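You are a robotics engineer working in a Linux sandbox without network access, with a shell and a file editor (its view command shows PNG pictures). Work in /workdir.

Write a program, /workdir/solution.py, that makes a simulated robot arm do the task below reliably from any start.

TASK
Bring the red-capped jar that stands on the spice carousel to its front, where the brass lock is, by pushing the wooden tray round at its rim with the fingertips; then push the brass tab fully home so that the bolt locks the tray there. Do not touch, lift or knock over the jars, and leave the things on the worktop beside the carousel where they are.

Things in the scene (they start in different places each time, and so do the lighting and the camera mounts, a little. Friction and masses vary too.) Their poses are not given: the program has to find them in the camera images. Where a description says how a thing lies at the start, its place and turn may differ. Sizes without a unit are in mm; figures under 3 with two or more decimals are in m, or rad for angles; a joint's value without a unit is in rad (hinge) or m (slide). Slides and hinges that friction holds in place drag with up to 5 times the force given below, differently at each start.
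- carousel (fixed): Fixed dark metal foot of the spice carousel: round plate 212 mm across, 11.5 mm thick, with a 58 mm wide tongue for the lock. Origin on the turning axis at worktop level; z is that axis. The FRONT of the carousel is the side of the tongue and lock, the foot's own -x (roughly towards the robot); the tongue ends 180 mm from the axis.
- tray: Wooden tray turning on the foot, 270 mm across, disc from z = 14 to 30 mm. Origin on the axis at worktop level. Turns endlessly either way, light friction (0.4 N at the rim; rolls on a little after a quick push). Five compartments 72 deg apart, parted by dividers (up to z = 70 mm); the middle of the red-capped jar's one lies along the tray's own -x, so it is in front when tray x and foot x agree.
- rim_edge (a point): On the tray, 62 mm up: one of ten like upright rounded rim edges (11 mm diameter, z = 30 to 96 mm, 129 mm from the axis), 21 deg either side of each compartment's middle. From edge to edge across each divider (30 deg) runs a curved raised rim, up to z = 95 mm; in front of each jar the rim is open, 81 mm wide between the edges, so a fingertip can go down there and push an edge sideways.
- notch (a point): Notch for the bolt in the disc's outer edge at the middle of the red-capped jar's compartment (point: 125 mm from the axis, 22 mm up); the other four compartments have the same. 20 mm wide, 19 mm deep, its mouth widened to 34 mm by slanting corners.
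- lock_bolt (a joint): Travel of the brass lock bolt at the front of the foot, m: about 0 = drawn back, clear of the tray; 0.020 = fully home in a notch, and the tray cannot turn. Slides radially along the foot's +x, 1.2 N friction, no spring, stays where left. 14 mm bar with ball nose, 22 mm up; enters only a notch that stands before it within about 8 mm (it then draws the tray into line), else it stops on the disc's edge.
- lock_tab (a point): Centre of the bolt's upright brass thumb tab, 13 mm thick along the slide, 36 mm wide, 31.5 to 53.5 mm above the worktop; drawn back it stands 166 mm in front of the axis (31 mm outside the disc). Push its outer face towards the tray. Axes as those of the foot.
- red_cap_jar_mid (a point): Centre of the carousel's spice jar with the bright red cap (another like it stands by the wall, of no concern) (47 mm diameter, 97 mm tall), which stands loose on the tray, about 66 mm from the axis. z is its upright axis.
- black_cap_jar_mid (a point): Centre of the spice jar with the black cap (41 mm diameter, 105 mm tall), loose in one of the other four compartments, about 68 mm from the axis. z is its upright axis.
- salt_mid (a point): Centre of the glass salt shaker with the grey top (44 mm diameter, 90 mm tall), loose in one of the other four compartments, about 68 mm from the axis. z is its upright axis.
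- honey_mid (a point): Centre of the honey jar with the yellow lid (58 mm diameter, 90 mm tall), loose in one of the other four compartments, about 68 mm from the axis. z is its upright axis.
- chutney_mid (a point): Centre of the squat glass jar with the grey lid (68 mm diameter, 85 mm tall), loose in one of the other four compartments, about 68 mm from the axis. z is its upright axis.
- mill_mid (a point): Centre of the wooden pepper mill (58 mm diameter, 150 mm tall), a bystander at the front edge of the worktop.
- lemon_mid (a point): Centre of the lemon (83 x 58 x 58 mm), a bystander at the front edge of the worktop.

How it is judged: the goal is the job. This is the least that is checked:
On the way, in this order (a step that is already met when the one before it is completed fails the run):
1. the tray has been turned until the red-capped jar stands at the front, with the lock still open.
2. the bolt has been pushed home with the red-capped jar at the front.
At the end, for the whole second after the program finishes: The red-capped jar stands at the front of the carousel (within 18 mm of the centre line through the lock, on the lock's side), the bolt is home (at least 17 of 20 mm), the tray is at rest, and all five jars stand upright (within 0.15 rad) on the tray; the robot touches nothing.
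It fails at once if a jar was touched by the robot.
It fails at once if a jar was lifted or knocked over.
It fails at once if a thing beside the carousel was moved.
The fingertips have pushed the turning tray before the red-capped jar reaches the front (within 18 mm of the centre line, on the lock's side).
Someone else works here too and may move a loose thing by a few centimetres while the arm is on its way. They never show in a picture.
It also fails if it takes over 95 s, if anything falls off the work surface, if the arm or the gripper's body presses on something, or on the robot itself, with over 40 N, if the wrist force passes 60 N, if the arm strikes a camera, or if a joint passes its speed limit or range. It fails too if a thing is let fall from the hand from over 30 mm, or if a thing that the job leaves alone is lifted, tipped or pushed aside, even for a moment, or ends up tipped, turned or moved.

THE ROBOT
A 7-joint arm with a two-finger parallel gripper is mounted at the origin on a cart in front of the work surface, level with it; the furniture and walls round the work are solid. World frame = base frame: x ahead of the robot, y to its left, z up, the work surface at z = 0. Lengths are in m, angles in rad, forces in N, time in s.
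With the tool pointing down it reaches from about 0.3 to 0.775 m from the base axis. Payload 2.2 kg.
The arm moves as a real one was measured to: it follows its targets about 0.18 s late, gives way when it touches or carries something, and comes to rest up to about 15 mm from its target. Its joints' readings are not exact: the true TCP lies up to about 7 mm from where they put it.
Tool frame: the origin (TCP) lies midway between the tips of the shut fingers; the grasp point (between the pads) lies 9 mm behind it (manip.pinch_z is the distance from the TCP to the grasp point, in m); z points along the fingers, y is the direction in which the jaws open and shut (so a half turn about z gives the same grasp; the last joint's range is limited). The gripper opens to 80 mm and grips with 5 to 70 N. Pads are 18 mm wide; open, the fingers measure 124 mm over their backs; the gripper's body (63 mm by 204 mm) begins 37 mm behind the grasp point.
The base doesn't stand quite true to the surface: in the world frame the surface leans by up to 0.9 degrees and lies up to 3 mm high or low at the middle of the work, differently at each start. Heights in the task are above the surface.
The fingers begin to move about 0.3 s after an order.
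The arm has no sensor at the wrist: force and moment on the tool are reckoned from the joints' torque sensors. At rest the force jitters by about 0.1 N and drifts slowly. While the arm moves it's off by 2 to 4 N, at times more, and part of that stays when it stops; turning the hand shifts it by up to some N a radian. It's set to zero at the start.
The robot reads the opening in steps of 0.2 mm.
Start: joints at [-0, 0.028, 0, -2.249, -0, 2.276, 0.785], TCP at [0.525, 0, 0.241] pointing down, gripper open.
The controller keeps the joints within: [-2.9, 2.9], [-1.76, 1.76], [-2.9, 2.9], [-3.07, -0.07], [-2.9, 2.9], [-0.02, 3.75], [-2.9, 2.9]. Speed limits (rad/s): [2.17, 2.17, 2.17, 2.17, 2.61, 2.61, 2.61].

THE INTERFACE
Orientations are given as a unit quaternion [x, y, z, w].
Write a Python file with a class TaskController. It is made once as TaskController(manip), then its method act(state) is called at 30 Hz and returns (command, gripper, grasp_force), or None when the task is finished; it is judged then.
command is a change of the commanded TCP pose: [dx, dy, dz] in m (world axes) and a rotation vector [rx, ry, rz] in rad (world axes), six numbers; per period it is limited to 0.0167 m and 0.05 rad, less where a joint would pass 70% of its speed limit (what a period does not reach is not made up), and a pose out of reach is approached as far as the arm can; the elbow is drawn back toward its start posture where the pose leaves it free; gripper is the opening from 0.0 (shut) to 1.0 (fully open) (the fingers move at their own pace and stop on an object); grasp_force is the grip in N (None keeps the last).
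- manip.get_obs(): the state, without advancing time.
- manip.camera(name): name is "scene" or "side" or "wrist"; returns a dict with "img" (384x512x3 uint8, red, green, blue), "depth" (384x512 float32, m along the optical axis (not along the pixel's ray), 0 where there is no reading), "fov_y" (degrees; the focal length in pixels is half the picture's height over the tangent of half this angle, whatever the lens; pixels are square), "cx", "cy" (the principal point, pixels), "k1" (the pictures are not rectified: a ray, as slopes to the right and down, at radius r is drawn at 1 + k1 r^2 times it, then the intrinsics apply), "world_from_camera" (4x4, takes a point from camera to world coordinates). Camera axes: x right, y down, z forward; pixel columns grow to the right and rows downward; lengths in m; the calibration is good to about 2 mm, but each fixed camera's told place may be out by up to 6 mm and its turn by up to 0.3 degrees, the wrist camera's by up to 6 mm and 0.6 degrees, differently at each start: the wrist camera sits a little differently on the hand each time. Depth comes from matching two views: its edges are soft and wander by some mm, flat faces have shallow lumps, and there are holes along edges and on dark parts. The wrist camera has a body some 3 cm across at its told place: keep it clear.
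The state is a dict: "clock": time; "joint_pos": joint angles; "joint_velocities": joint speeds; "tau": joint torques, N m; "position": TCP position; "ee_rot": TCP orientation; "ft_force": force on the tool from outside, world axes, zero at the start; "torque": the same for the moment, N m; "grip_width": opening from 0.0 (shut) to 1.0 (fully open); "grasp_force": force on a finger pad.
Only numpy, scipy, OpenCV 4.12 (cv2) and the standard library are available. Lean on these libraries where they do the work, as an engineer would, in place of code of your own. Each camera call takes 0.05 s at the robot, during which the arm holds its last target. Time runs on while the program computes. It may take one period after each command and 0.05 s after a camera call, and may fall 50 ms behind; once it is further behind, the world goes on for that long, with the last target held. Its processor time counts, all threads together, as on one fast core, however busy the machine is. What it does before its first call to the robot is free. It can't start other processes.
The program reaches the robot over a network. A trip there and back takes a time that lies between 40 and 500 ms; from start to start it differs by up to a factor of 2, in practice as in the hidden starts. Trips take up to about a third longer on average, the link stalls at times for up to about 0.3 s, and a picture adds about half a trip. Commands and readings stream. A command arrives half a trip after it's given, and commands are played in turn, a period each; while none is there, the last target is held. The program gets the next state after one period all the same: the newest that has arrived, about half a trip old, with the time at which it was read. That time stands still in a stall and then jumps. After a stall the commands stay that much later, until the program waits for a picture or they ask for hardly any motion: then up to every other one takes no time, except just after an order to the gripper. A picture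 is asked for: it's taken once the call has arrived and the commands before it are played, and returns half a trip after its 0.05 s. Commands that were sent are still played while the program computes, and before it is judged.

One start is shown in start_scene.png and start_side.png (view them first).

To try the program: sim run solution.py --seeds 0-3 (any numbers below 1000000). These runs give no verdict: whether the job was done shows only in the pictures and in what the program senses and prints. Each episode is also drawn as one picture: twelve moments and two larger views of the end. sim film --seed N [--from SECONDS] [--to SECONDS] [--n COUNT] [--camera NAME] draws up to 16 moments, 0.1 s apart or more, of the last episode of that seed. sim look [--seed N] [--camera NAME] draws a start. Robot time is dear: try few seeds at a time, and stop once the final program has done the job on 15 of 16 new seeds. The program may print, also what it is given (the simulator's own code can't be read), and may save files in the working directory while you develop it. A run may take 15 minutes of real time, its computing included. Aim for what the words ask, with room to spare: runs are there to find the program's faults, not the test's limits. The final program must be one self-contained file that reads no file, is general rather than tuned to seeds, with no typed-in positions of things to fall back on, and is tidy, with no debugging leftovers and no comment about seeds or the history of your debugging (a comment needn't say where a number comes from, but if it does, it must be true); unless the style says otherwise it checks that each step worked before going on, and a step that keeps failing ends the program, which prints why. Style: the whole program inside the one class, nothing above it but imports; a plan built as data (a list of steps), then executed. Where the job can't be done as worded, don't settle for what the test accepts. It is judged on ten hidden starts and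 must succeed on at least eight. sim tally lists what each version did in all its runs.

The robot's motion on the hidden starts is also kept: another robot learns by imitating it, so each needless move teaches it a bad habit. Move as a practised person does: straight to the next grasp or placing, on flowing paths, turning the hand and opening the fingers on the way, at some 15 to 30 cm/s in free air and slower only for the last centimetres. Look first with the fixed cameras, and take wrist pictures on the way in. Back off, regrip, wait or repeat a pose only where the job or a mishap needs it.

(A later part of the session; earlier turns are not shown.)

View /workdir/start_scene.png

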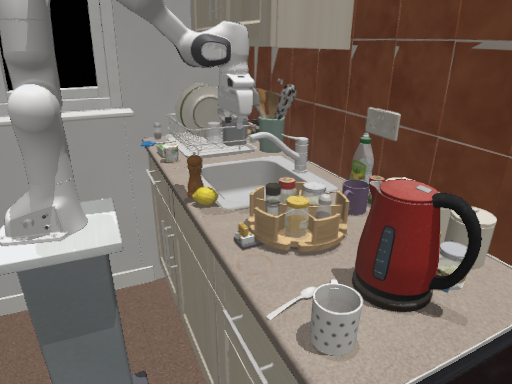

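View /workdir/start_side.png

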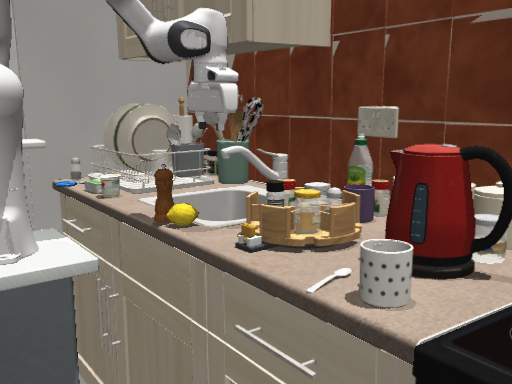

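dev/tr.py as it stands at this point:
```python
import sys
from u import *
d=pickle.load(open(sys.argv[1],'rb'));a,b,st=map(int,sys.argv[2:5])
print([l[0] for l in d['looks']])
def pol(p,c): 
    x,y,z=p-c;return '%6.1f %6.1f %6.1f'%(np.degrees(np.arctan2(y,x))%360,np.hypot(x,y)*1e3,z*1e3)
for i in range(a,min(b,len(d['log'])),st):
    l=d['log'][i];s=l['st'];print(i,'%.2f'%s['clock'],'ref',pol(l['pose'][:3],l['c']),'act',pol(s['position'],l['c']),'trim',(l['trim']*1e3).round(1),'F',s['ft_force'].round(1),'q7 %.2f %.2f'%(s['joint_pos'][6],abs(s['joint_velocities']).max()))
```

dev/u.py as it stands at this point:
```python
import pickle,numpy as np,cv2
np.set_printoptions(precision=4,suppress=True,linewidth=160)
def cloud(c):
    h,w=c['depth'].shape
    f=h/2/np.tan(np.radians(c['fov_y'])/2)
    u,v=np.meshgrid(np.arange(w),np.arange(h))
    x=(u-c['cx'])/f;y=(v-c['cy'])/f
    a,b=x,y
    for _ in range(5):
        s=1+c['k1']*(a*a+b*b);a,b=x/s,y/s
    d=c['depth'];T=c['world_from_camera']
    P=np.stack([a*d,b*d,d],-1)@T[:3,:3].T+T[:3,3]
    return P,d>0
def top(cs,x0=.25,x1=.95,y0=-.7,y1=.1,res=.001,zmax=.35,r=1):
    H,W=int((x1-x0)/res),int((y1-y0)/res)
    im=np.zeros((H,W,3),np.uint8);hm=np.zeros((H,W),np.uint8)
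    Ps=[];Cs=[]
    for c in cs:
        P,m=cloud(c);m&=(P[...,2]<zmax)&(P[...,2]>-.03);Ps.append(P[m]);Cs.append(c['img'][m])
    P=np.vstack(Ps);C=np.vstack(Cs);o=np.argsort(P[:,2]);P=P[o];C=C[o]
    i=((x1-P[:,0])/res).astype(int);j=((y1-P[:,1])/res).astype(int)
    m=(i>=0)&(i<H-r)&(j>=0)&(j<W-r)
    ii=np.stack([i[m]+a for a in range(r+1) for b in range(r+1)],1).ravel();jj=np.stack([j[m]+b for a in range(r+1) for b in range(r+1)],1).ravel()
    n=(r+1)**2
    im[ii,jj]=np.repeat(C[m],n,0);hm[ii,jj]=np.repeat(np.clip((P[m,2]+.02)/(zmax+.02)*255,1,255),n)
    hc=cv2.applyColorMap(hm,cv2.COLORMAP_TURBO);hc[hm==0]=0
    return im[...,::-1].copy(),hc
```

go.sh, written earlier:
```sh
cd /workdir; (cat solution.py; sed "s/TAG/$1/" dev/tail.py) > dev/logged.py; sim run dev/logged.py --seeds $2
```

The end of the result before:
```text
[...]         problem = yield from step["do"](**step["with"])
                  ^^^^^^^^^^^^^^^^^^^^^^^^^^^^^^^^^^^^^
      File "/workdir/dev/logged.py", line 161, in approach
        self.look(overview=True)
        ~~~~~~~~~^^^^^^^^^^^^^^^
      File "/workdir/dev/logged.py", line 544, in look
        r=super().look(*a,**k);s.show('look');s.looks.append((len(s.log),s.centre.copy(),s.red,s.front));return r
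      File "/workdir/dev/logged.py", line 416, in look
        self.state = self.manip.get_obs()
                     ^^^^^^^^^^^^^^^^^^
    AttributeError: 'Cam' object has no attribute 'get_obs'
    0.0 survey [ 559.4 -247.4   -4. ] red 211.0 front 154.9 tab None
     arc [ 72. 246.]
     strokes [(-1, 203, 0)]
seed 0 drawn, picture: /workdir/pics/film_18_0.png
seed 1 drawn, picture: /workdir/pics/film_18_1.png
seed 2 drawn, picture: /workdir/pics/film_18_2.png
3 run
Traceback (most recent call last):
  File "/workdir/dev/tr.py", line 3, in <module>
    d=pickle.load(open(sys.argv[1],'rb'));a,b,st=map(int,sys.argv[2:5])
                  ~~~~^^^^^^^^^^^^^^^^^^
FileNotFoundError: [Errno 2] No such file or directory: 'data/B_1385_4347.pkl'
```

```bash
cd /workdir; sed -i 's/s.m=m;s.o=o/s.m=m;s.o=o;s.get_obs=m.get_obs/' dev/tail.py
bash dev/go.sh B 0-2;  python dev/tr.py data/B_1385_4347.pkl 40 430 4
```

```text
seed 0: ran (14.31 s)
  peaks (forces smoothed over 0.04 s; joint_speed as a share of its limit): {'wrist_N': 18.87, 'joint_speed': 0.51}
  printed:
    0.0 survey [ 541.9 -337.2    2.9] red 34.7 front 151.9 tab None
     arc [ 72. 238.]
     strokes [(1, 114, 0)]
     shift [ 3.2 -2.4  1.5]
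    2.0 look [ 550.  -337.1    7.2] red 35.6 front 151.5 tab 160.9
    8.6 look [ 550.2 -330.8    6.7] red 153.9 front 152.2 tab 163.3
    13.0 look [ 550.4 -330.5    6.7] red 153.7 front 152.4 tab 145.4
    Done: the red-capped jar is in front and the bolt is home.
    B_1385_4347
seed 1: ran (17.58 s)
  peaks (forces smoothed over 0.04 s; joint_speed as a share of its limit): {'wrist_N': 11.03, 'joint_speed': 0.51}
  printed:
    0.0 survey [ 555.8 -254.6   -1.1] red 337.9 front 185.3 tab None
     arc [ 72. 245.]
     strokes [(-1, 186, 90), (-1, 258, 0)]
     shift [ 3.3  3.7 -0.2]
    2.0 look [ 558.1 -256.8    2.3] red 338.7 front 184.3 tab 164.4
    6.4 look [ 558.6 -253.6    2.9] red 274.8 front 184.3 tab 164.4
    12.1 look [ 559.5 -250.7    3.4] red 184.5 front 184.3 tab 165.2
    16.2 look [ 559.4 -250.8    3.2] red 184.7 front 184.3 tab 146.3
    Done: the red-capped jar is in front and the bolt is home.
    B_1601_4477
seed 2: ran (11.78 s, 0.2 s of it while the program computed)
  peaks (forces smoothed over 0.04 s; joint_speed as a share of its limit): {'wrist_N': 16.94, 'joint_speed': 0.49}
  printed:
    0.0 survey [ 559.4 -247.4   -4. ] red 211.0 front 154.9 tab None
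     arc [ 72. 246.]
     strokes [(-1, 203, 0)]
     shift [ 5.2 -1.  -1.3]
    2.1 look [ 564.4 -263.5    1.7] red 209.8 front 154.6 tab 161.9
    6.0 look [ 565.4 -257.7    2.8] red 155.4 front 154.5 tab 163.3
    10.2 look [ 565.4 -256.9    3. ] red 155.6 front 154.4 tab 145.5
    Done: the red-capped jar is in front and the bolt is home.
    B_1326_4369
seed 0 drawn, picture: /workdir/pics/film_21_0.png
seed 1 drawn, picture: /workdir/pics/film_21_1.png
seed 2 drawn, picture: /workdir/pics/film_21_2.png
3 run
[41, 233, 359]
40 1.78 ref  114.3   85.0  240.0 act  106.3  117.5  240.3 trim [ 2.5 -0.1 -0.5] F [ 4.8 -3.6  1.2] q7 1.33 0.55
44 2.11 ref  117.9   89.7  232.8 act  121.5   84.7  234.0 trim [ 2.8  0.7 -0.2] F [ 4.8 -4.8 -3.3] q7 1.42 0.11
48 2.24 ref  115.1   97.0  213.6 act  120.7   84.9  234.4 trim [2.9 1.8 0.2] F [ 4.2 -4.3 -2.3] q7 1.43 0.06
52 2.36 ref  114.7  109.1  182.3 act  119.0   86.4  233.9 trim [2.9 2.4 0.4] F [ 4.5 -6.3 -2.6] q7 1.43 0.11
56 2.51 ref  114.9  121.4  150.0 act  114.4   93.0  224.0 trim [2.4 2.5 0.4] F [ 6.2 -7.6  0.6] q7 1.45 0.46
60 2.64 ref  115.1  130.5  122.9 act  112.5  105.4  198.8 trim [1.8 1.9 0.2] F [ 7.6 -5.8  1.3] q7 1.46 0.63
64 2.77 ref  115.2  132.3  107.1 act  112.7  118.9  164.6 trim [ 1.2  1.  -0. ] F [ 4.4 -4.1 -0.4] q7 1.47 0.63
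68 2.91 ref  115.2  131.7   95.1 act  113.4  129.6  132.0 trim [ 0.6  0.3 -0.1] F [ 6.7 -5.9 -1.3] q7 1.47 0.43
72 3.04 ref  115.8  131.2   84.9 act  113.6  134.2  109.2 trim [ 0.  -0.4 -0.2] F [ 7.  -2.9 -0.8] q7 1.47 0.28
76 3.17 ref  118.6  130.9   81.1 act  114.1  133.7   95.5 trim [-0.4 -1.1 -0.2] F [ 5.6 -5.3 -0.4] q7 1.47 0.19
80 3.31 ref  123.7  130.7   81.0 act  115.4  131.5   86.3 trim [-0.5 -1.3 -0.1] F [ 5.4 -5.4 -1.8] q7 1.46 0.15
84 3.42 ref  130.9  130.6   81.0 act  117.6  130.6   81.9 trim [-0.5 -1.3 -0.2] F [ 5.  -5.4 -1.5] q7 1.43 0.42
88 3.58 ref  138.8  130.6   81.0 act  121.5  129.6   79.7 trim [-0.7 -1.1  0. ] F [ 5.6 -2.5 -1. ] q7 1.34 0.78
92 3.70 ref  146.6  130.6   81.0 act  126.6  129.5   79.7 trim [-0.8 -0.9  0.3] F [ 6.2 -1.8 -1.4] q7 1.22 1.06
96 3.83 ref  154.5  130.6   81.0 act  134.1  129.2   79.7 trim [-1.  -0.7  0.6] F [ 4.6 -1.7 -0.1] q7 1.07 1.19
100 3.98 ref  162.4  130.6   81.0 act  143.2  128.7   79.6 trim [-1.2 -0.5  0.9] F [ 4.9 -0.8 -1.7] q7 0.90 1.22
104 4.11 ref  170.3  130.6   81.0 act  151.5  128.7   79.5 trim [-1.6 -0.3  1.2] F [ 5.  -1.5 -0.2] q7 0.74 1.21
108 4.24 ref  178.1  130.6   81.0 act  159.1  130.1   80.3 trim [-1.8 -0.2  1.4] F [ 3.2 -1.1 -0.3] q7 0.58 1.19
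112 4.38 ref  186.0  130.6   81.0 act  166.5  130.8   81.6 trim [-1.8 -0.2  1.4] F [ 1.4  1.7 -0.5] q7 0.42 1.19
116 4.51 ref  193.9  130.6   81.0 act  174.1  130.9   82.1 trim [-1.8 -0.2  1.2] F [-0.1  0.7 -0.6] q7 0.26 1.17
120 4.64 ref  201.7  130.6   81.0 act  181.9  130.6   82.0 trim [-1.7 -0.2  0.9] F [-1.6  0.5 -1.9] q7 0.11 1.14
124 4.76 ref  209.6  130.6   81.0 act  188.9  130.3   81.9 trim [-1.8 -0.3  0.8] F [-0.4  1.5 -2.6] q7 -0.02 1.11
128 4.91 ref  217.5  130.6   81.0 act  197.9  129.9   81.7 trim [-1.9 -0.3  0.6] F [-3.5  2.  -0.7] q7 -0.19 1.07
132 5.04 ref  225.3  130.6   81.0 act  205.8  129.6   81.7 trim [-2.  -0.3  0.4] F [-2.6  1.7  1.4] q7 -0.33 1.04
136 5.17 ref  231.4  130.9   81.0 act  213.7  129.4   81.5 trim [-2.2 -0.5  0.3] F [-7.4  1.3  1.3] q7 -0.46 1.01
140 5.31 ref  234.4  131.0   81.0 act  221.5  129.5   81.3 trim [-2.4 -0.7  0.2] F [-4.6  1.2 -2.4] q7 -0.60 0.95
144 5.44 ref  235.8  131.0   81.0 act  228.0  130.3   81.1 trim [-2.5 -0.8  0.2] F [-7.  -2.8 -0.3] q7 -0.71 0.69
148 5.58 ref  236.0  131.0   81.0 act  231.9  130.9   81.0 trim [-2.5 -0.8  0.2] F [-7.6 -0.3 -1.1] q7 -0.78 0.42
152 5.71 ref  236.0  131.0   81.0 act  233.8  131.0   81.3 trim [-2.5 -0.8  0.1] F [-6.9 -2.3 -1.8] q7 -0.82 0.23
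156 5.83 ref  236.0  131.0   81.0 act  234.4  131.4   81.8 trim [-2.2 -0.9 -0. ] F [-8.8  0.5 -1.8] q7 -0.84 0.10
160 5.97 ref  236.0  131.0   81.0 act  234.5  131.4   82.1 trim [-1.6 -1.2 -0.2] F [-8.1 -1.2 -1.3] q7 -0.85 0.04
164 6.10 ref  236.0  131.0   81.0 act  234.6  131.5   82.1 trim [-1.  -1.6 -0.5] F [-8.4  0.2 -2.3] q7 -0.86 0.02
168 6.24 ref  236.0  131.0   81.0 act  234.7  131.7   82.1 trim [-0.3 -1.9 -0.7] F [-7.9 -0.4 -2.4] q7 -0.86 0.02
172 6.38 ref  236.0  131.0   81.0 act  235.0  131.8   82.1 trim [ 0.3 -2.1 -0.9] F [-7.   0.3 -1.6] q7 -0.86 0.04
176 6.51 ref  236.0  131.0   81.0 act  235.3  131.8   82.1 trim [ 0.7 -2.2 -1.2] F [-8.4 -0.3 -0.5] q7 -0.86 0.05
180 6.64 ref  236.0  131.0   81.0 act  235.5  132.0   81.9 trim [ 1.1 -2.2 -1.4] F [-8.7  0.2 -0.3] q7 -0.86 0.04
184 6.78 ref  235.8  131.2   85.0 act  235.8  132.1   81.8 trim [ 1.3 -2.1 -1.5] F [-9.1  0.7 -0.8] q7 -0.86 0.04
188 6.90 ref  233.7  132.4  104.8 act  235.9  132.1   81.7 trim [ 1.5 -1.9 -1.7] F [-9.5  0.8 -0.6] q7 -0.86 0.04
192 7.03 ref  226.7  135.4  121.3 act  236.0  131.8   82.2 trim [ 1.7 -1.8 -1.7] F [-9.  -1.1 -3.6] q7 -0.86 0.12
196 7.17 ref  216.7  139.9  126.1 act  235.0  131.8   92.4 trim [ 1.7 -1.7 -1.7] F [-6.6 -1.3 -2.8] q7 -0.86 0.39
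200 7.31 ref  206.7  144.4  129.8 act  230.7  132.7  113.7 trim [ 1.9 -1.9 -1.6] F [-6.2 -3.1 -2. ] q7 -0.79 0.78
204 7.43 ref  197.3  148.7  133.2 act  222.8  133.4  129.8 trim [ 1.4 -2.3 -2.2] F [-4.2 -3.5 -1.1] q7 -0.68 1.07
208 7.58 ref  188.2  152.8  136.6 act  211.6  137.8  135.9 trim [ 0.6 -2.7 -3.9] F [-4.6 -0.3 -2.6] q7 -0.51 1.20
212 7.70 ref  179.5  156.8  139.7 act  202.1  143.7  135.7 trim [-0.1 -3.  -5.1] F [-3.4  0.3 -3. ] q7 -0.36 1.25
216 7.84 ref  171.3  160.5  142.8 act  192.2  149.7  134.8 trim [-0.5 -3.1 -5.4] F [-2.4  0.2 -1.2] q7 -0.18 1.29
220 7.97 ref  163.3  164.1  145.7 act  183.9  153.9  135.1 trim [-0.7 -3.2 -5. ] F [-1.7 -1.1 -1.2] q7 -0.02 1.32
224 8.11 ref  155.9  167.6  148.4 act  174.9  157.8  136.9 trim [-0.8 -3.3 -4.1] F [ 0.1 -0.2 -1.8] q7 0.17 1.33
228 8.24 ref  151.9  169.7  149.8 act  167.0  161.4  139.5 trim [-1.1 -3.4 -3.2] F [-0.1 -1.8 -1.6] q7 0.35 1.31
232 8.37 ref  151.5  170.0  150.0 act  159.9  164.4  142.0 trim [-1.3 -3.5 -2.1] F [ 2.1 -1.5 -2. ] q7 0.50 1.16
236 8.68 ref  153.4  167.9  148.5 act  153.8  165.0  145.2 trim [-1.6 -3.  -1. ] F [ 1.9 -2.3 -0.9] q7 0.69 0.13
240 8.82 ref  153.2  171.6  137.4 act  153.8  165.0  145.3 trim [-2.  -2.6  0.1] F [ 2.3 -1.4 -1.2] q7 0.70 0.03
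244 8.94 ref  152.9  177.2  120.6 act  153.8  165.3  145.1 trim [-2.4 -2.1  0.9] F [ 2.1 -1.9 -0.4] q7 0.70 0.09
248 9.08 ref  152.6  182.8  103.6 act  153.8  168.1  140.2 trim [-2.7 -1.5  1.1] F [ 1.5 -2.7  0.8] q7 0.70 0.30
252 9.21 ref  152.3  188.4   86.6 act  153.2  173.5  128.1 trim [-2.9 -1.2  1.3] F [ 2.8 -2.   0.9] q7 0.70 0.41
256 9.35 ref  152.2  192.2   71.2 act  152.0  180.3  110.1 trim [-3.1 -1.3  1.3] F [ 5.6 -1.  -1.3] q7 0.70 0.46
260 9.45 ref  152.2  193.0   58.5 act  151.5  185.0   96.7 trim [-3.5 -1.9  1.3] F [ 2.8 -1.4  0.1] q7 0.70 0.45
264 9.62 ref  152.2  193.0   47.8 act  151.7  191.4   75.3 trim [-3.7 -2.4  1.3] F [ 4.  -2.3 -0.6] q7 0.69 0.37
268 9.75 ref  152.2  193.0   43.3 act  152.4  195.5   61.7 trim [-3.5 -2.5  1.3] F [ 2.9 -2.5 -0.6] q7 0.69 0.29
272 9.88 ref  152.2  193.0   43.0 act  152.8  197.2   51.9 trim [-2.9 -2.5  1.3] F [ 3.  -2.   0.7] q7 0.69 0.25
276 10.02 ref  152.2  192.0   43.0 act  152.9  197.8   44.5 trim [-2.6 -2.   1.3] F [ 0.9 -2.7 -0.8] q7 0.69 0.12
280 10.15 ref  152.2  188.3   43.0 act  152.9  197.7   42.3 trim [-2.4 -1.6  1.3] F [3.6 0.2 0.8] q7 0.69 0.02
284 10.28 ref  152.2  183.7   43.0 act  152.9  196.4   42.8 trim [-2.1 -1.1  1.4] F [ 3.5 -1.9 -0.3] q7 0.69 0.03
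288 10.42 ref  152.2  179.0   43.0 act  153.0  193.4   43.5 trim [-1.9 -0.6  1.4] F [ 2.5 -0.7 -0.1] q7 0.69 0.08
292 10.53 ref  152.2  174.3   43.0 act  152.9  189.6   43.9 trim [-1.6 -0.1  1.2] F [ 1.3 -0.9 -1.1] q7 0.69 0.10
296 10.68 ref  152.2  169.7   43.0 act  152.2  184.3   44.2 trim [-1.5  0.1  1. ] F [ 2.7 -1.8 -0.4] q7 0.69 0.11
300 10.82 ref  152.2  165.0   43.0 act  151.5  179.3   44.1 trim [-1.6 -0.1  0.7] F [-0.4 -0.7  2.4] q7 0.69 0.10
304 10.95 ref  152.2  160.3   43.0 act  151.6  178.6   43.5 trim [-1.8 -0.5  0.6] F [-2.4  2.2  3.6] q7 0.69 0.05
308 11.08 ref  152.2  155.7   43.0 act  151.6  177.0   43.7 trim [-2.  -0.8  0.5] F [-2.8  1.6  1. ] q7 0.69 0.08
312 11.21 ref  152.2  151.0   43.0 act  151.6  174.0   43.7 trim [-2.1 -1.1  0.3] F [-2.9  1.8  0.8] q7 0.69 0.09
316 11.35 ref  152.2  146.3   43.0 act  151.6  169.3   43.7 trim [-2.3 -1.4  0.2] F [-4.2  3.   0.9] q7 0.69 0.11
320 11.47 ref  152.2  141.7   43.0 act  151.6  165.2   43.7 trim [-2.4 -1.7  0. ] F [-2.6  2.1  0.8] q7 0.69 0.11
324 11.61 ref  152.2  138.2   43.0 act  151.7  160.5   43.6 trim [-2.6 -2.  -0.1] F [-8.4  6.5  8.7] q7 0.69 0.10
328 11.74 ref  152.2  142.1   43.4 act  151.7  160.5   42.9 trim [-2.7 -2.2 -0.1] F [-7.8  6.   9.1] q7 0.69 0.06
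332 11.88 ref  152.2  156.0   45.2 act  151.7  160.4   42.8 trim [-2.8 -2.4 -0.1] F [-9.2  7.4 10.8] q7 0.69 0.00
336 12.02 ref  152.2  169.3   52.6 act  151.7  160.6   43.2 trim [-2.9 -2.7 -0. ] F [-1.9  2.   0.8] q7 0.69 0.10
340 12.15 ref  152.2  172.3   72.4 act  151.9  161.7   44.1 trim [-3.1 -2.9  0.3] F [ 5.2 -1.3 -1.5] q7 0.69 0.23
344 12.28 ref  152.2  171.6   96.6 act  152.9  167.0   47.1 trim [-3.  -2.7  0.6] F [ 0.6  0.7 -1.7] q7 0.69 0.23
348 12.42 ref  152.2  170.9  120.9 act  153.2  172.7   59.7 trim [-2.6 -2.1  0.7] F [ 1.1 -1.2 -3.6] q7 0.69 0.51
352 12.55 ref  152.2  170.2  141.8 act  153.3  172.1   83.1 trim [-2.3 -1.4  0.8] F [ 3.2 -0.7 -0.7] q7 0.69 0.66
356 12.67 ref  152.2  170.0  149.7 act  153.3  170.3  107.7 trim [-1.9 -0.8  0.8] F [ 3.1 -1.5 -2.6] q7 0.69 0.67
```

View /workdir/pics/film_21_1.png

```bash
cd /workdir; cat > dev/pics.py <<'E'
import sys
from u import *
rows=[]
for f in sys.argv[1:]:
    d=pickle.load(open(f,'rb'));p=[x['img'][...,::-1] for x in d['pics'][3:]]
    p=[p[0],p[1],p[-2],p[-1]];rows.append(np.hstack(p))
cv2.imwrite('a.png',np.vstack(rows))
E
python dev/pics.py data/B_*;python dev/tr.py data/B_1601_4477.pkl 40 500 5
```

View /workdir/a.png

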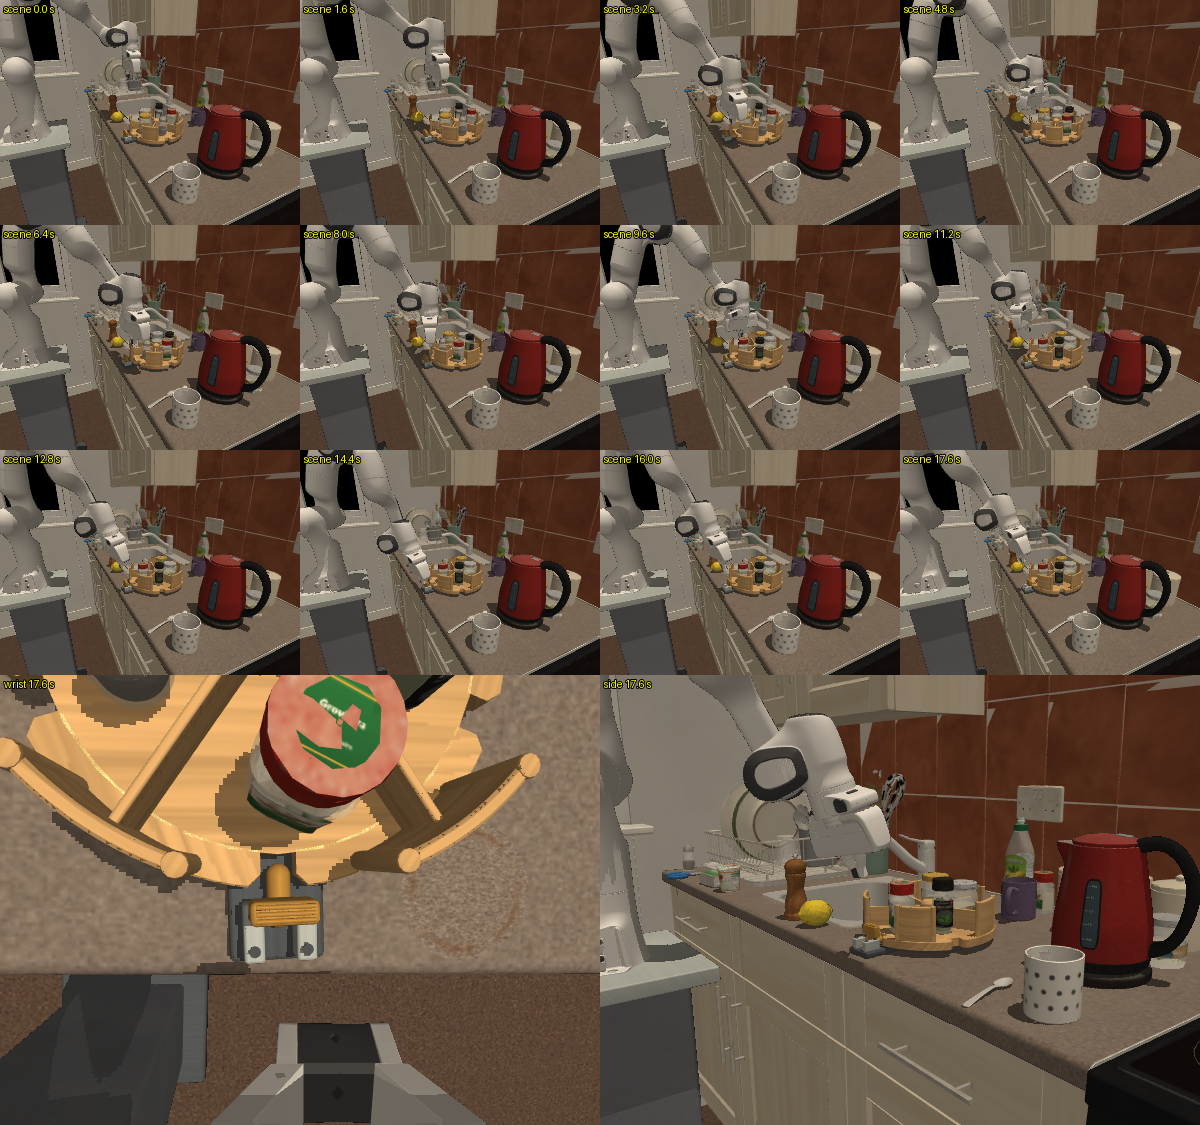

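```text
[42, 170, 336, 454]
40 1.77 ref  186.4   85.0  240.0 act  160.6   85.5  241.9 trim [ 0.5 -0.  -0.5] F [ 0.3  2.1 -0.6] q7 0.26 0.53
45 2.10 ref  185.2   88.4  233.0 act  187.6   89.7  235.1 trim [ 1.2  0.6 -0.3] F [ 0.7  1.2 -1.5] q7 0.17 0.04
50 2.27 ref  186.5   99.6  204.7 act  187.2   88.5  234.9 trim [1.6 1.8 0.1] F [ 0.7  1.8 -1.3] q7 0.17 0.02
55 2.43 ref  186.9  115.4  164.5 act  186.4   88.7  231.0 trim [1.5 2.4 0. ] F [0.8 2.8 1.8] q7 0.17 0.32
60 2.59 ref  187.1  129.1  127.6 act  186.3   98.1  206.8 trim [1.3 2.4 0.1] F [1.4 3.1 0.4] q7 0.14 0.62
65 2.77 ref  187.2  132.3  106.6 act  186.7  116.4  160.6 trim [1.2 2.3 0.1] F [-0.6  2.   0.6] q7 0.10 0.64
70 2.93 ref  187.1  131.5   91.7 act  187.1  129.0  124.0 trim [1.  2.2 0.2] F [-0.5  1.7  0.4] q7 0.07 0.39
75 3.10 ref  185.3  131.0   82.0 act  187.2  132.0  100.8 trim [0.9 2.3 0.2] F [-0.5  1.9 -0.6] q7 0.06 0.24
80 3.25 ref  179.9  130.8   81.0 act  186.3  130.7   88.8 trim [0.9 2.  0.2] F [ 2.6  1.3 -1.1] q7 0.06 0.17
85 3.43 ref  171.1  130.6   81.0 act  183.8  130.1   81.8 trim [ 0.6  1.9 -0.1] F [1.3 1.6 0.7] q7 0.11 0.46
90 3.59 ref  161.3  130.6   81.0 act  179.5  129.6   79.8 trim [0.3 1.9 0.1] F [ 1.2 -0.1 -0.6] q7 0.21 0.90
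95 3.77 ref  151.4  130.6   81.0 act  170.0  128.4   79.4 trim [-0.1  1.9  0.5] F [-2.3  2.1 -1.7] q7 0.40 1.21
100 3.93 ref  141.6  130.6   81.0 act  159.0  128.4   79.3 trim [-0.7  2.1  0.9] F [0.3 0.2 0.9] q7 0.61 1.29
105 4.11 ref  131.7  130.6   81.0 act  148.3  129.6   79.4 trim [-1.2  2.3  1.4] F [ 0.2 -0.3 -1.3] q7 0.84 1.27
110 4.25 ref  122.7  130.8   81.0 act  140.4  131.6   80.5 trim [-1.1  2.2  1.6] F [-4.7 -0.7  0.3] q7 1.02 1.24
115 4.43 ref  118.5  131.0   81.0 act  130.3  133.0   81.3 trim [-0.8  1.9  1.6] F [-4.4 -1.4 -1.9] q7 1.24 1.16
120 4.60 ref  118.3  131.0   81.5 act  121.9  134.1   81.6 trim [-0.3  1.2  1.5] F [-5.5 -0.6  1.4] q7 1.41 0.75
125 4.77 ref  119.7  131.8   98.8 act  118.2  134.7   82.2 trim [0.2 0.4 1.2] F [-5.   1.8  1. ] q7 1.48 0.23
130 4.93 ref  126.2  132.5  118.8 act  118.2  134.3   83.9 trim [ 0.5 -0.5  1.1] F [-5.1  0.1 -0.9] q7 1.50 0.10
135 5.08 ref  136.4  132.5  120.0 act  119.0  133.7   98.5 trim [ 0.6 -1.2  1. ] F [-4.7  2.4 -0.9] q7 1.49 0.40
140 5.27 ref  146.7  132.6  120.0 act  125.3  128.7  121.2 trim [ 0.1 -1.   0.6] F [-3.4  2.1  0.4] q7 1.35 1.08
145 5.44 ref  156.8  132.6  120.0 act  138.2  127.9  123.8 trim [-0.8 -0.1 -0.4] F [-3.7 -0.3  1.4] q7 1.14 1.28
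150 5.60 ref  167.0  132.5  120.0 act  148.9  129.8  120.2 trim [-1.6  0.5 -0.9] F [-5.7  2.4 -0.7] q7 0.93 1.32
155 5.78 ref  177.3  132.5  120.0 act  159.1  131.4  118.4 trim [-2.   0.6 -0.6] F [-0.9  0.7 -0.4] q7 0.70 1.31
160 5.92 ref  187.7  132.5  120.0 act  167.5  133.1  118.8 trim [-2.1  0.6 -0.2] F [-2.   3.2 -0.2] q7 0.51 1.32
165 6.10 ref  194.6  132.9  120.0 act  178.0  133.2  119.5 trim [-1.9  0.6 -0. ] F [-1.1  2.5 -2.6] q7 0.27 1.33
170 6.26 ref  196.5  134.4  119.4 act  189.0  134.2  119.2 trim [-1.6  0.5  0. ] F [-0.1  2.8 -0.5] q7 0.07 1.08
175 6.58 ref  195.8  133.4  116.3 act  195.8  135.4  119.6 trim [-1.1  0.2  0. ] F [ 3.   3.1 -0.3] q7 -0.08 0.09
180 6.76 ref  195.3  132.2  103.5 act  195.1  133.4  119.5 trim [-1.  -0.4 -0.1] F [1.5 1.3 0.8] q7 -0.09 0.03
185 6.92 ref  195.1  131.4   88.9 act  194.4  131.1  115.6 trim [-1.2 -1.2 -0.4] F [3.6 2.7 0.5] q7 -0.09 0.13
190 7.09 ref  192.6  130.9   81.4 act  194.2  130.4  103.1 trim [-1.5 -2.  -0.5] F [0.9 1.8 0.6] q7 -0.09 0.22
195 7.27 ref  186.5  130.7   81.0 act  194.0  131.2   87.3 trim [-1.6 -2.7 -0.5] F [1.1 0.9 0.1] q7 -0.09 0.18
200 7.42 ref  177.2  130.6   81.0 act  192.0  132.7   80.9 trim [-1.2 -2.8 -0.7] F [-0.3  0.4  0.2] q7 -0.03 0.53
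205 7.60 ref  167.4  130.6   81.0 act  186.4  131.1   79.6 trim [-1.  -2.7 -0.4] F [ 0.4  0.  -1. ] q7 0.10 1.00
210 7.76 ref  157.5  130.6   81.0 act  177.4  129.2   79.5 trim [-1.1 -2.7  0. ] F [0.3 0.1 2.3] q7 0.28 1.22
215 7.93 ref  147.7  130.6   81.0 act  166.0  128.2   79.3 trim [-1.7 -2.6  0.5] F [-0.5 -1.7  0.8] q7 0.50 1.29
220 8.09 ref  137.8  130.6   81.0 act  156.3  128.1   79.2 trim [-2.3 -2.4  0.9] F [-2.  -1.1  1.1] q7 0.71 1.29
225 8.27 ref  128.0  130.6   81.0 act  146.4  129.5   79.7 trim [-2.7 -2.2  1.4] F [-4.7 -2.  -0.4] q7 0.93 1.27
230 8.43 ref  118.1  130.6   81.0 act  137.3  130.7   80.9 trim [-2.8 -2.1  1.5] F [-3.7 -1.  -2.7] q7 1.14 1.25
235 8.59 ref  108.5  130.7   81.0 act  128.4  130.9   81.1 trim [-2.7 -2.2  1.5] F [-5.1  0.4  0.8] q7 1.33 1.20
240 8.76 ref  102.6  131.0   81.0 act  118.5  130.9   80.9 trim [-2.7 -2.3  1.5] F [-6.5  0.9 -0.9] q7 1.53 1.14
245 8.92 ref  100.3  131.0   81.0 act  109.7  131.0   80.9 trim [-2.7 -2.3  1.5] F [-7.4  0.9 -0.5] q7 1.69 0.87
250 9.09 ref   99.8  131.0   81.0 act  103.9  131.4   81.3 trim [-2.6 -2.5  1.5] F [-5.4  0.  -0.3] q7 1.81 0.45
255 9.26 ref   99.8  131.0   81.0 act  102.0  130.6   81.8 trim [-2.5 -2.4  1.4] F [-7.4  2.5  0.2] q7 1.86 0.18
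260 9.42 ref   99.8  131.0   81.0 act  101.7  130.4   82.2 trim [-1.7 -2.1  1.1] F [-7.9  2.6 -0.4] q7 1.87 0.06
265 9.58 ref   99.8  131.0   81.0 act  101.7  130.4   82.3 trim [-0.5 -1.7  0.7] F [-7.6  2.7  0.2] q7 1.88 0.03
270 9.76 ref   99.8  131.0   81.0 act  101.4  130.6   82.3 trim [ 0.5 -1.4  0.4] F [-7.6  2.   1.3] q7 1.88 0.02
275 9.93 ref   99.8  131.0   81.0 act  100.8  131.0   82.2 trim [ 1.2 -1.2  0.1] F [-9.2  1.2  0.3] q7 1.89 0.04
280 10.09 ref   99.8  131.0   81.1 act  100.2  131.2   82.0 trim [ 1.6 -1.2 -0.2] F [-7.7  0.4  0.1] q7 1.89 0.04
285 10.26 ref  100.7  131.6   93.2 act   99.8  131.5   81.8 trim [ 1.7 -1.3 -0.5] F [-6.7  0.1  0.3] q7 1.89 0.04
290 10.43 ref  106.3  134.3  118.6 act   99.8  131.6   82.1 trim [ 1.7 -1.5 -0.6] F [-6.4  0.9 -0. ] q7 1.89 0.11
295 10.59 ref  117.1  139.1  125.4 act  100.8  131.5   94.7 trim [ 1.7 -1.5 -0.5] F [-4.1  0.8 -1.9] q7 1.88 0.43
300 10.76 ref  127.9  144.0  129.3 act  106.6  132.3  119.6 trim [ 1.6 -1.2 -0.5] F [-4.3  0.7 -0.7] q7 1.78 0.96
305 10.93 ref  138.2  148.6  133.1 act  118.5  135.6  131.6 trim [ 1.3 -0.4 -1.7] F [-4.4  0.5 -0.1] q7 1.58 1.21
310 11.07 ref  148.0  153.1  136.7 act  128.4  140.9  132.1 trim [ 0.7  0.5 -2.8] F [-4.   1.6  0.8] q7 1.41 1.26
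315 11.27 ref  157.6  157.4  140.2 act  140.1  148.1  131.5 trim [ 0.5  1.  -2.6] F [-3.3  0.9 -0.9] q7 1.16 1.26
320 11.42 ref  167.0  161.7  143.6 act  148.8  152.4  132.8 trim [ 0.3  1.2 -1.7] F [-1.8  0.2 -0.7] q7 0.97 1.27
325 11.60 ref  176.4  165.9  147.1 act  159.3  156.9  136.2 trim [ 0.2  1.6 -0.5] F [-3.   1.7 -0.9] q7 0.74 1.27
330 11.76 ref  183.3  169.4  149.6 act  168.3  160.7  139.8 trim [-0.1  1.9  0.6] F [-1.3  2.3 -0.6] q7 0.54 1.29
335 11.93 ref  184.3  170.0  150.0 act  177.1  165.5  143.9 trim [-0.4  2.1  1.7] F [-0.2  0.7  1. ] q7 0.33 1.13
340 12.26 ref  185.2  172.2  145.7 act  184.4  171.8  148.0 trim [-0.1  1.2  2.2] F [-0.5  3.   1.3] q7 0.15 0.10
345 12.43 ref  185.0  177.3  127.9 act  184.6  171.6  148.2 trim [0.  0.6 2.5] F [-1.5  2.1  3.4] q7 0.14 0.05
350 12.59 ref  184.7  183.5  106.3 act  185.1  171.6  144.9 trim [-0.   0.3  2.5] F [-0.3  3.9  3.9] q7 0.12 0.31
355 12.74 ref  184.4  189.5   84.8 act  185.0  174.8  130.1 trim [-0.4  0.2  2.6] F [-0.7  2.2  3.4] q7 0.06 0.47
360 12.93 ref  184.3  192.8   66.3 act  184.2  181.0  103.4 trim [-1.1 -0.1  2.8] F [0.4 3.2 2. ] q7 0.01 0.44
365 13.10 ref  184.3  193.0   51.4 act  184.1  187.4   81.4 trim [-1.9 -0.5  3. ] F [-1.1  2.6  1.4] q7 -0.00 0.39
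370 13.26 ref  184.3  193.0   43.5 act  184.0  193.6   63.8 trim [-2.1 -0.8  3.1] F [0.8 3.6 1.6] q7 -0.01 0.31
375 13.43 ref  184.3  192.9   43.0 act  183.9  196.0   50.5 trim [-1.8 -1.   3.1] F [0.7 2.1 2. ] q7 -0.01 0.21
380 13.60 ref  184.3  190.4   43.0 act  183.7  196.9   44.3 trim [-1.8 -1.5  3.1] F [0.5 2.1 1.4] q7 -0.01 0.04
385 13.76 ref  184.3  184.8   43.0 act  183.9  195.9   44.5 trim [-1.7 -2.   2.9] F [0.1 3.7 0.2] q7 -0.01 0.03
390 13.93 ref  184.3  179.0   43.0 act  184.3  192.2   45.7 trim [-1.7 -2.1  2.3] F [-1.5  3.2 -1.2] q7 -0.01 0.08
395 14.09 ref  184.3  173.2   43.0 act  184.4  186.5   46.0 trim [-1.7 -2.   1.5] F [-0.9  3.5  1.5] q7 -0.01 0.09
400 14.27 ref  184.3  167.3   43.0 act  184.3  180.3   45.5 trim [-1.7 -1.9  0.8] F [-2.5  2.6  3.1] q7 -0.01 0.07
405 14.43 ref  184.3  161.5   43.0 act  184.4  177.4   45.0 trim [-1.7 -1.8  0.2] F [-4.2  2.7  2.1] q7 -0.00 0.06
410 14.59 ref  184.3  155.7   43.0 act  184.4  172.7   44.9 trim [-1.7 -1.7 -0.3] F [-2.7  4.2  2.7] q7 0.00 0.08
415 14.77 ref  184.3  149.8   43.0 act  184.4  166.6   44.8 trim [-1.7 -1.7 -0.8] F [-4.1  1.9  2.9] q7 0.01 0.09
420 14.93 ref  184.3  145.2   43.0 act  184.4  161.3   44.3 trim [-1.8 -1.5 -1.2] F [-9.2  4.1  6.9] q7 0.02 0.08
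425 15.10 ref  184.3  151.7   43.9 act  184.5  161.3   43.7 trim [-1.8 -1.4 -1.5] F [-10.8   1.9   8.7] q7 0.03 0.03
430 15.26 ref  184.3  168.3   51.0 act  184.5  161.3   43.7 trim [-1.8 -1.3 -1.7] F [-8.7  1.7  6.4] q7 0.03 0.08
435 15.43 ref  184.3  172.2   75.7 act  184.4  163.1   44.5 trim [-1.8 -1.1 -1.5] F [0.9 1.8 1.6] q7 0.03 0.15
440 15.53 ref  184.3  171.3  106.0 act  184.4  168.4   47.4 trim [-1.8 -1.  -1. ] F [ 0.1  2.7 -1. ] q7 0.03 0.25
445 15.76 ref  184.3  170.4  135.3 act  185.3  174.7   75.8 trim [-1.8 -0.5 -1. ] F [ 0.2  4.3 -0. ] q7 0.03 0.58
450 15.93 ref  184.3  170.0  149.4 act  185.3  172.4  106.3 trim [-1.9  0.5 -1. ] F [-1.   4.   1.6] q7 0.06 0.61
```

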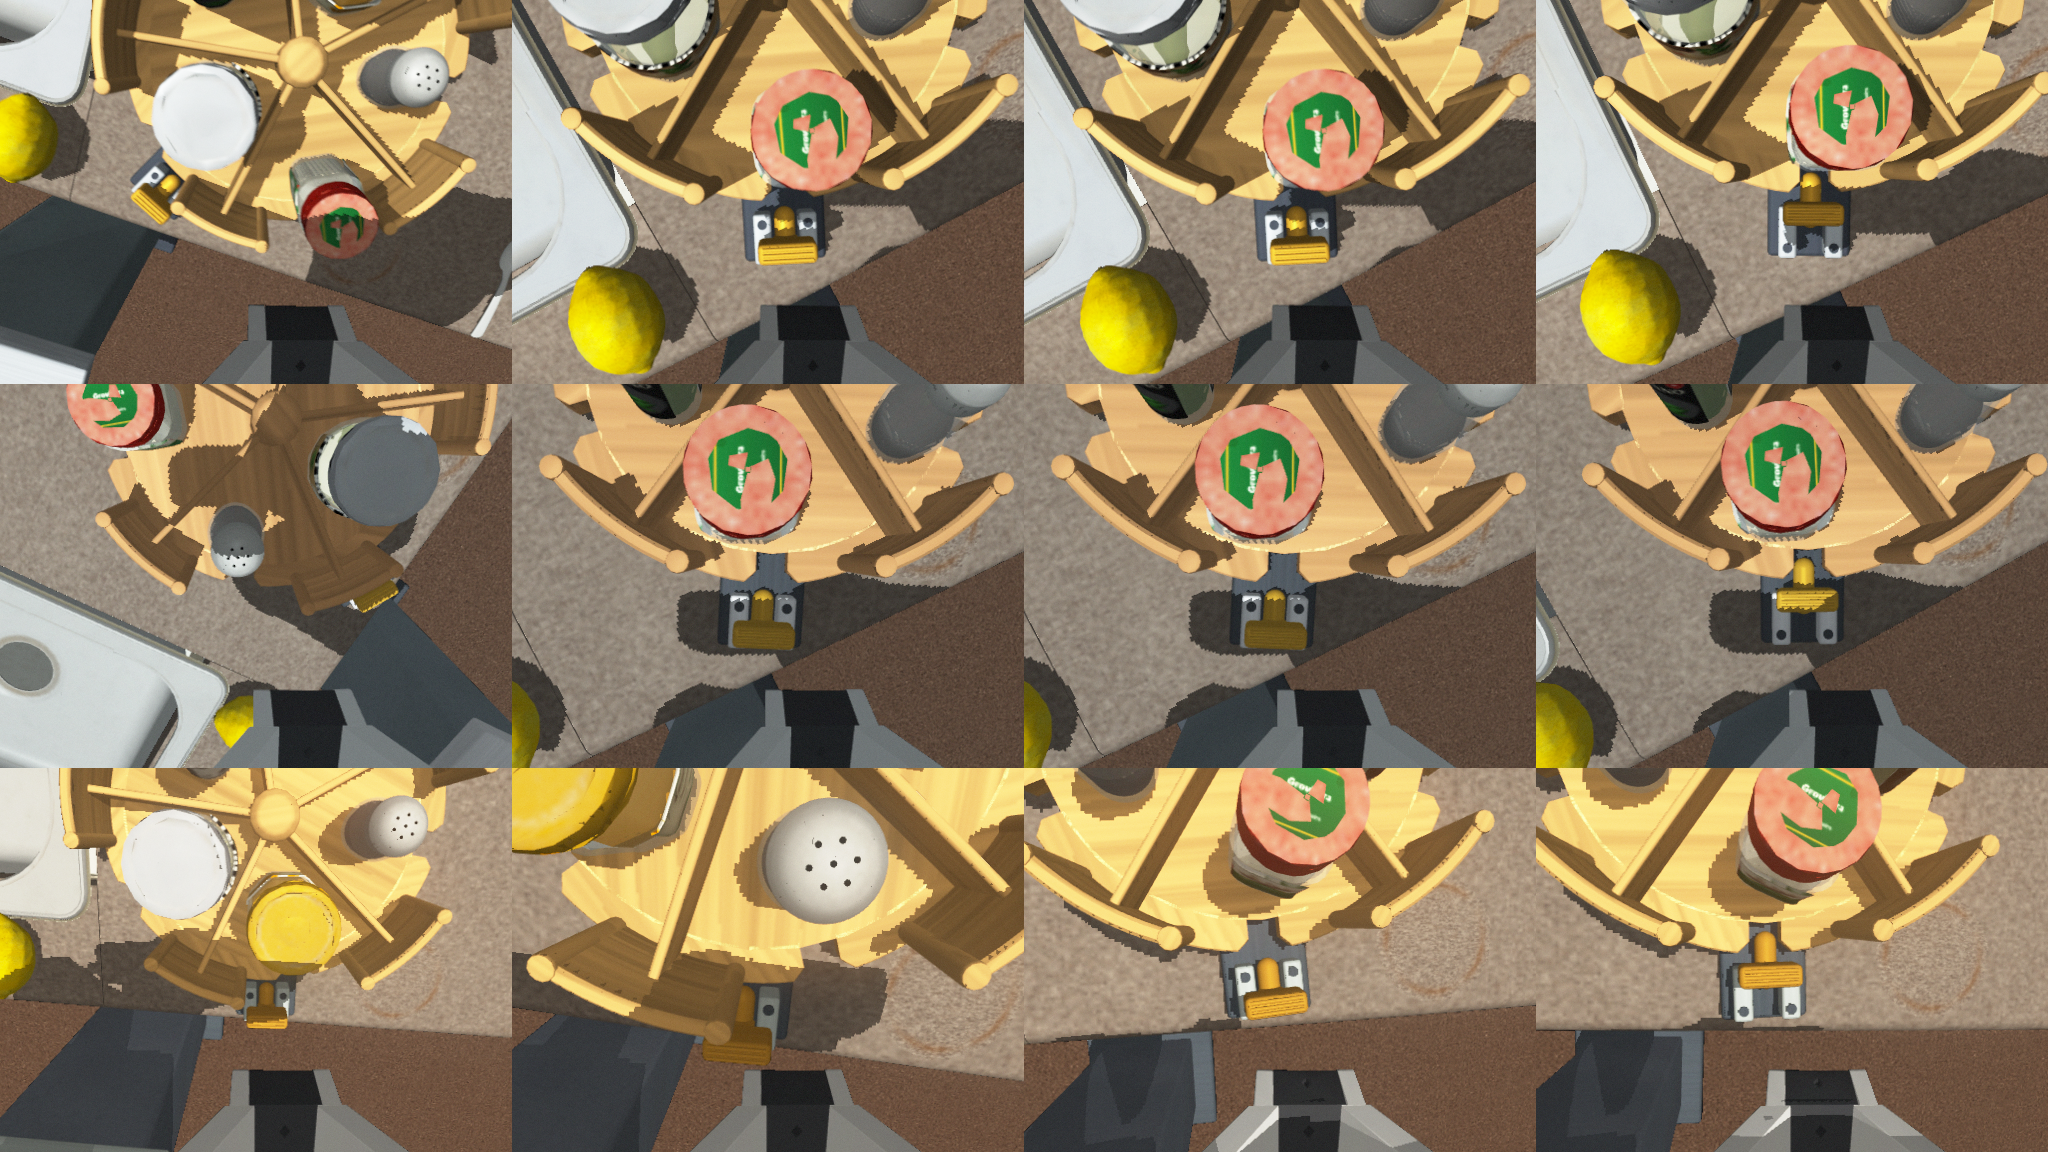

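```bash
cd /workdir; cat > dev/q.py <<'E'
from u import *
d=pickle.load(open('data/B_1385_4347.pkl','rb'))
print([(i,round(l['st']['grip_width'],2)) for i,l in enumerate(d['log'][:60:4])])
for p in d['pics'][1:3]:
    P,m=cloud(p);Q=P[m];Q=Q[(Q[:,0]>.62)&(Q[:,0]<.9)&(Q[:,2]>.3)&(abs(Q[:,1])<.6)]
    print(np.percentile(Q,[1,5,50,95],axis=0))
    Q=P[m];Q=Q[(Q[:,0]>.55)&(Q[:,0]<.9)&(Q[:,2]>.1)&(Q[:,2]<.23)&(abs(Q[:,1]-.05)<.2)];print('tap',np.percentile(Q,[1,5,50,95],axis=0))
E
python dev/q.py; sim film --seed 1 --from 14.4 --to 15.2 --n 4 --camera side
```

```text
[(0, 1.0), (1, 1.0), (2, 1.0), (3, 0.99), (4, 0.85), (5, 0.69), (6, 0.55), (7, 0.36), (8, 0.19), (9, 0.04), (10, 0.01), (11, 0.01), (12, 0.01), (13, 0.01), (14, 0.01)]
[[0.6486 0.0069 0.4867]
 [0.6563 0.0093 0.4956]
 [0.709  0.0176 0.5674]
 [0.8795 0.3967 0.6421]]
tap [[ 0.6562 -0.1442  0.101 ]
 [ 0.6741  0.1069  0.1032]
 [ 0.7912  0.1251  0.1366]
 [ 0.8793  0.1579  0.1768]]
[[0.6381 0.0136 0.476 ]
 [0.6501 0.0162 0.4791]
 [0.7029 0.0257 0.5417]
 [0.881  0.4643 0.6169]]
tap [[ 0.6554 -0.1483  0.1003]
 [ 0.6658 -0.1416  0.1029]
 [ 0.7971  0.1353  0.1238]
 [ 0.8954  0.1596  0.1672]]
picture: /workdir/pics/part_0_1.png
```

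View /workdir/pics/part_0_1.png

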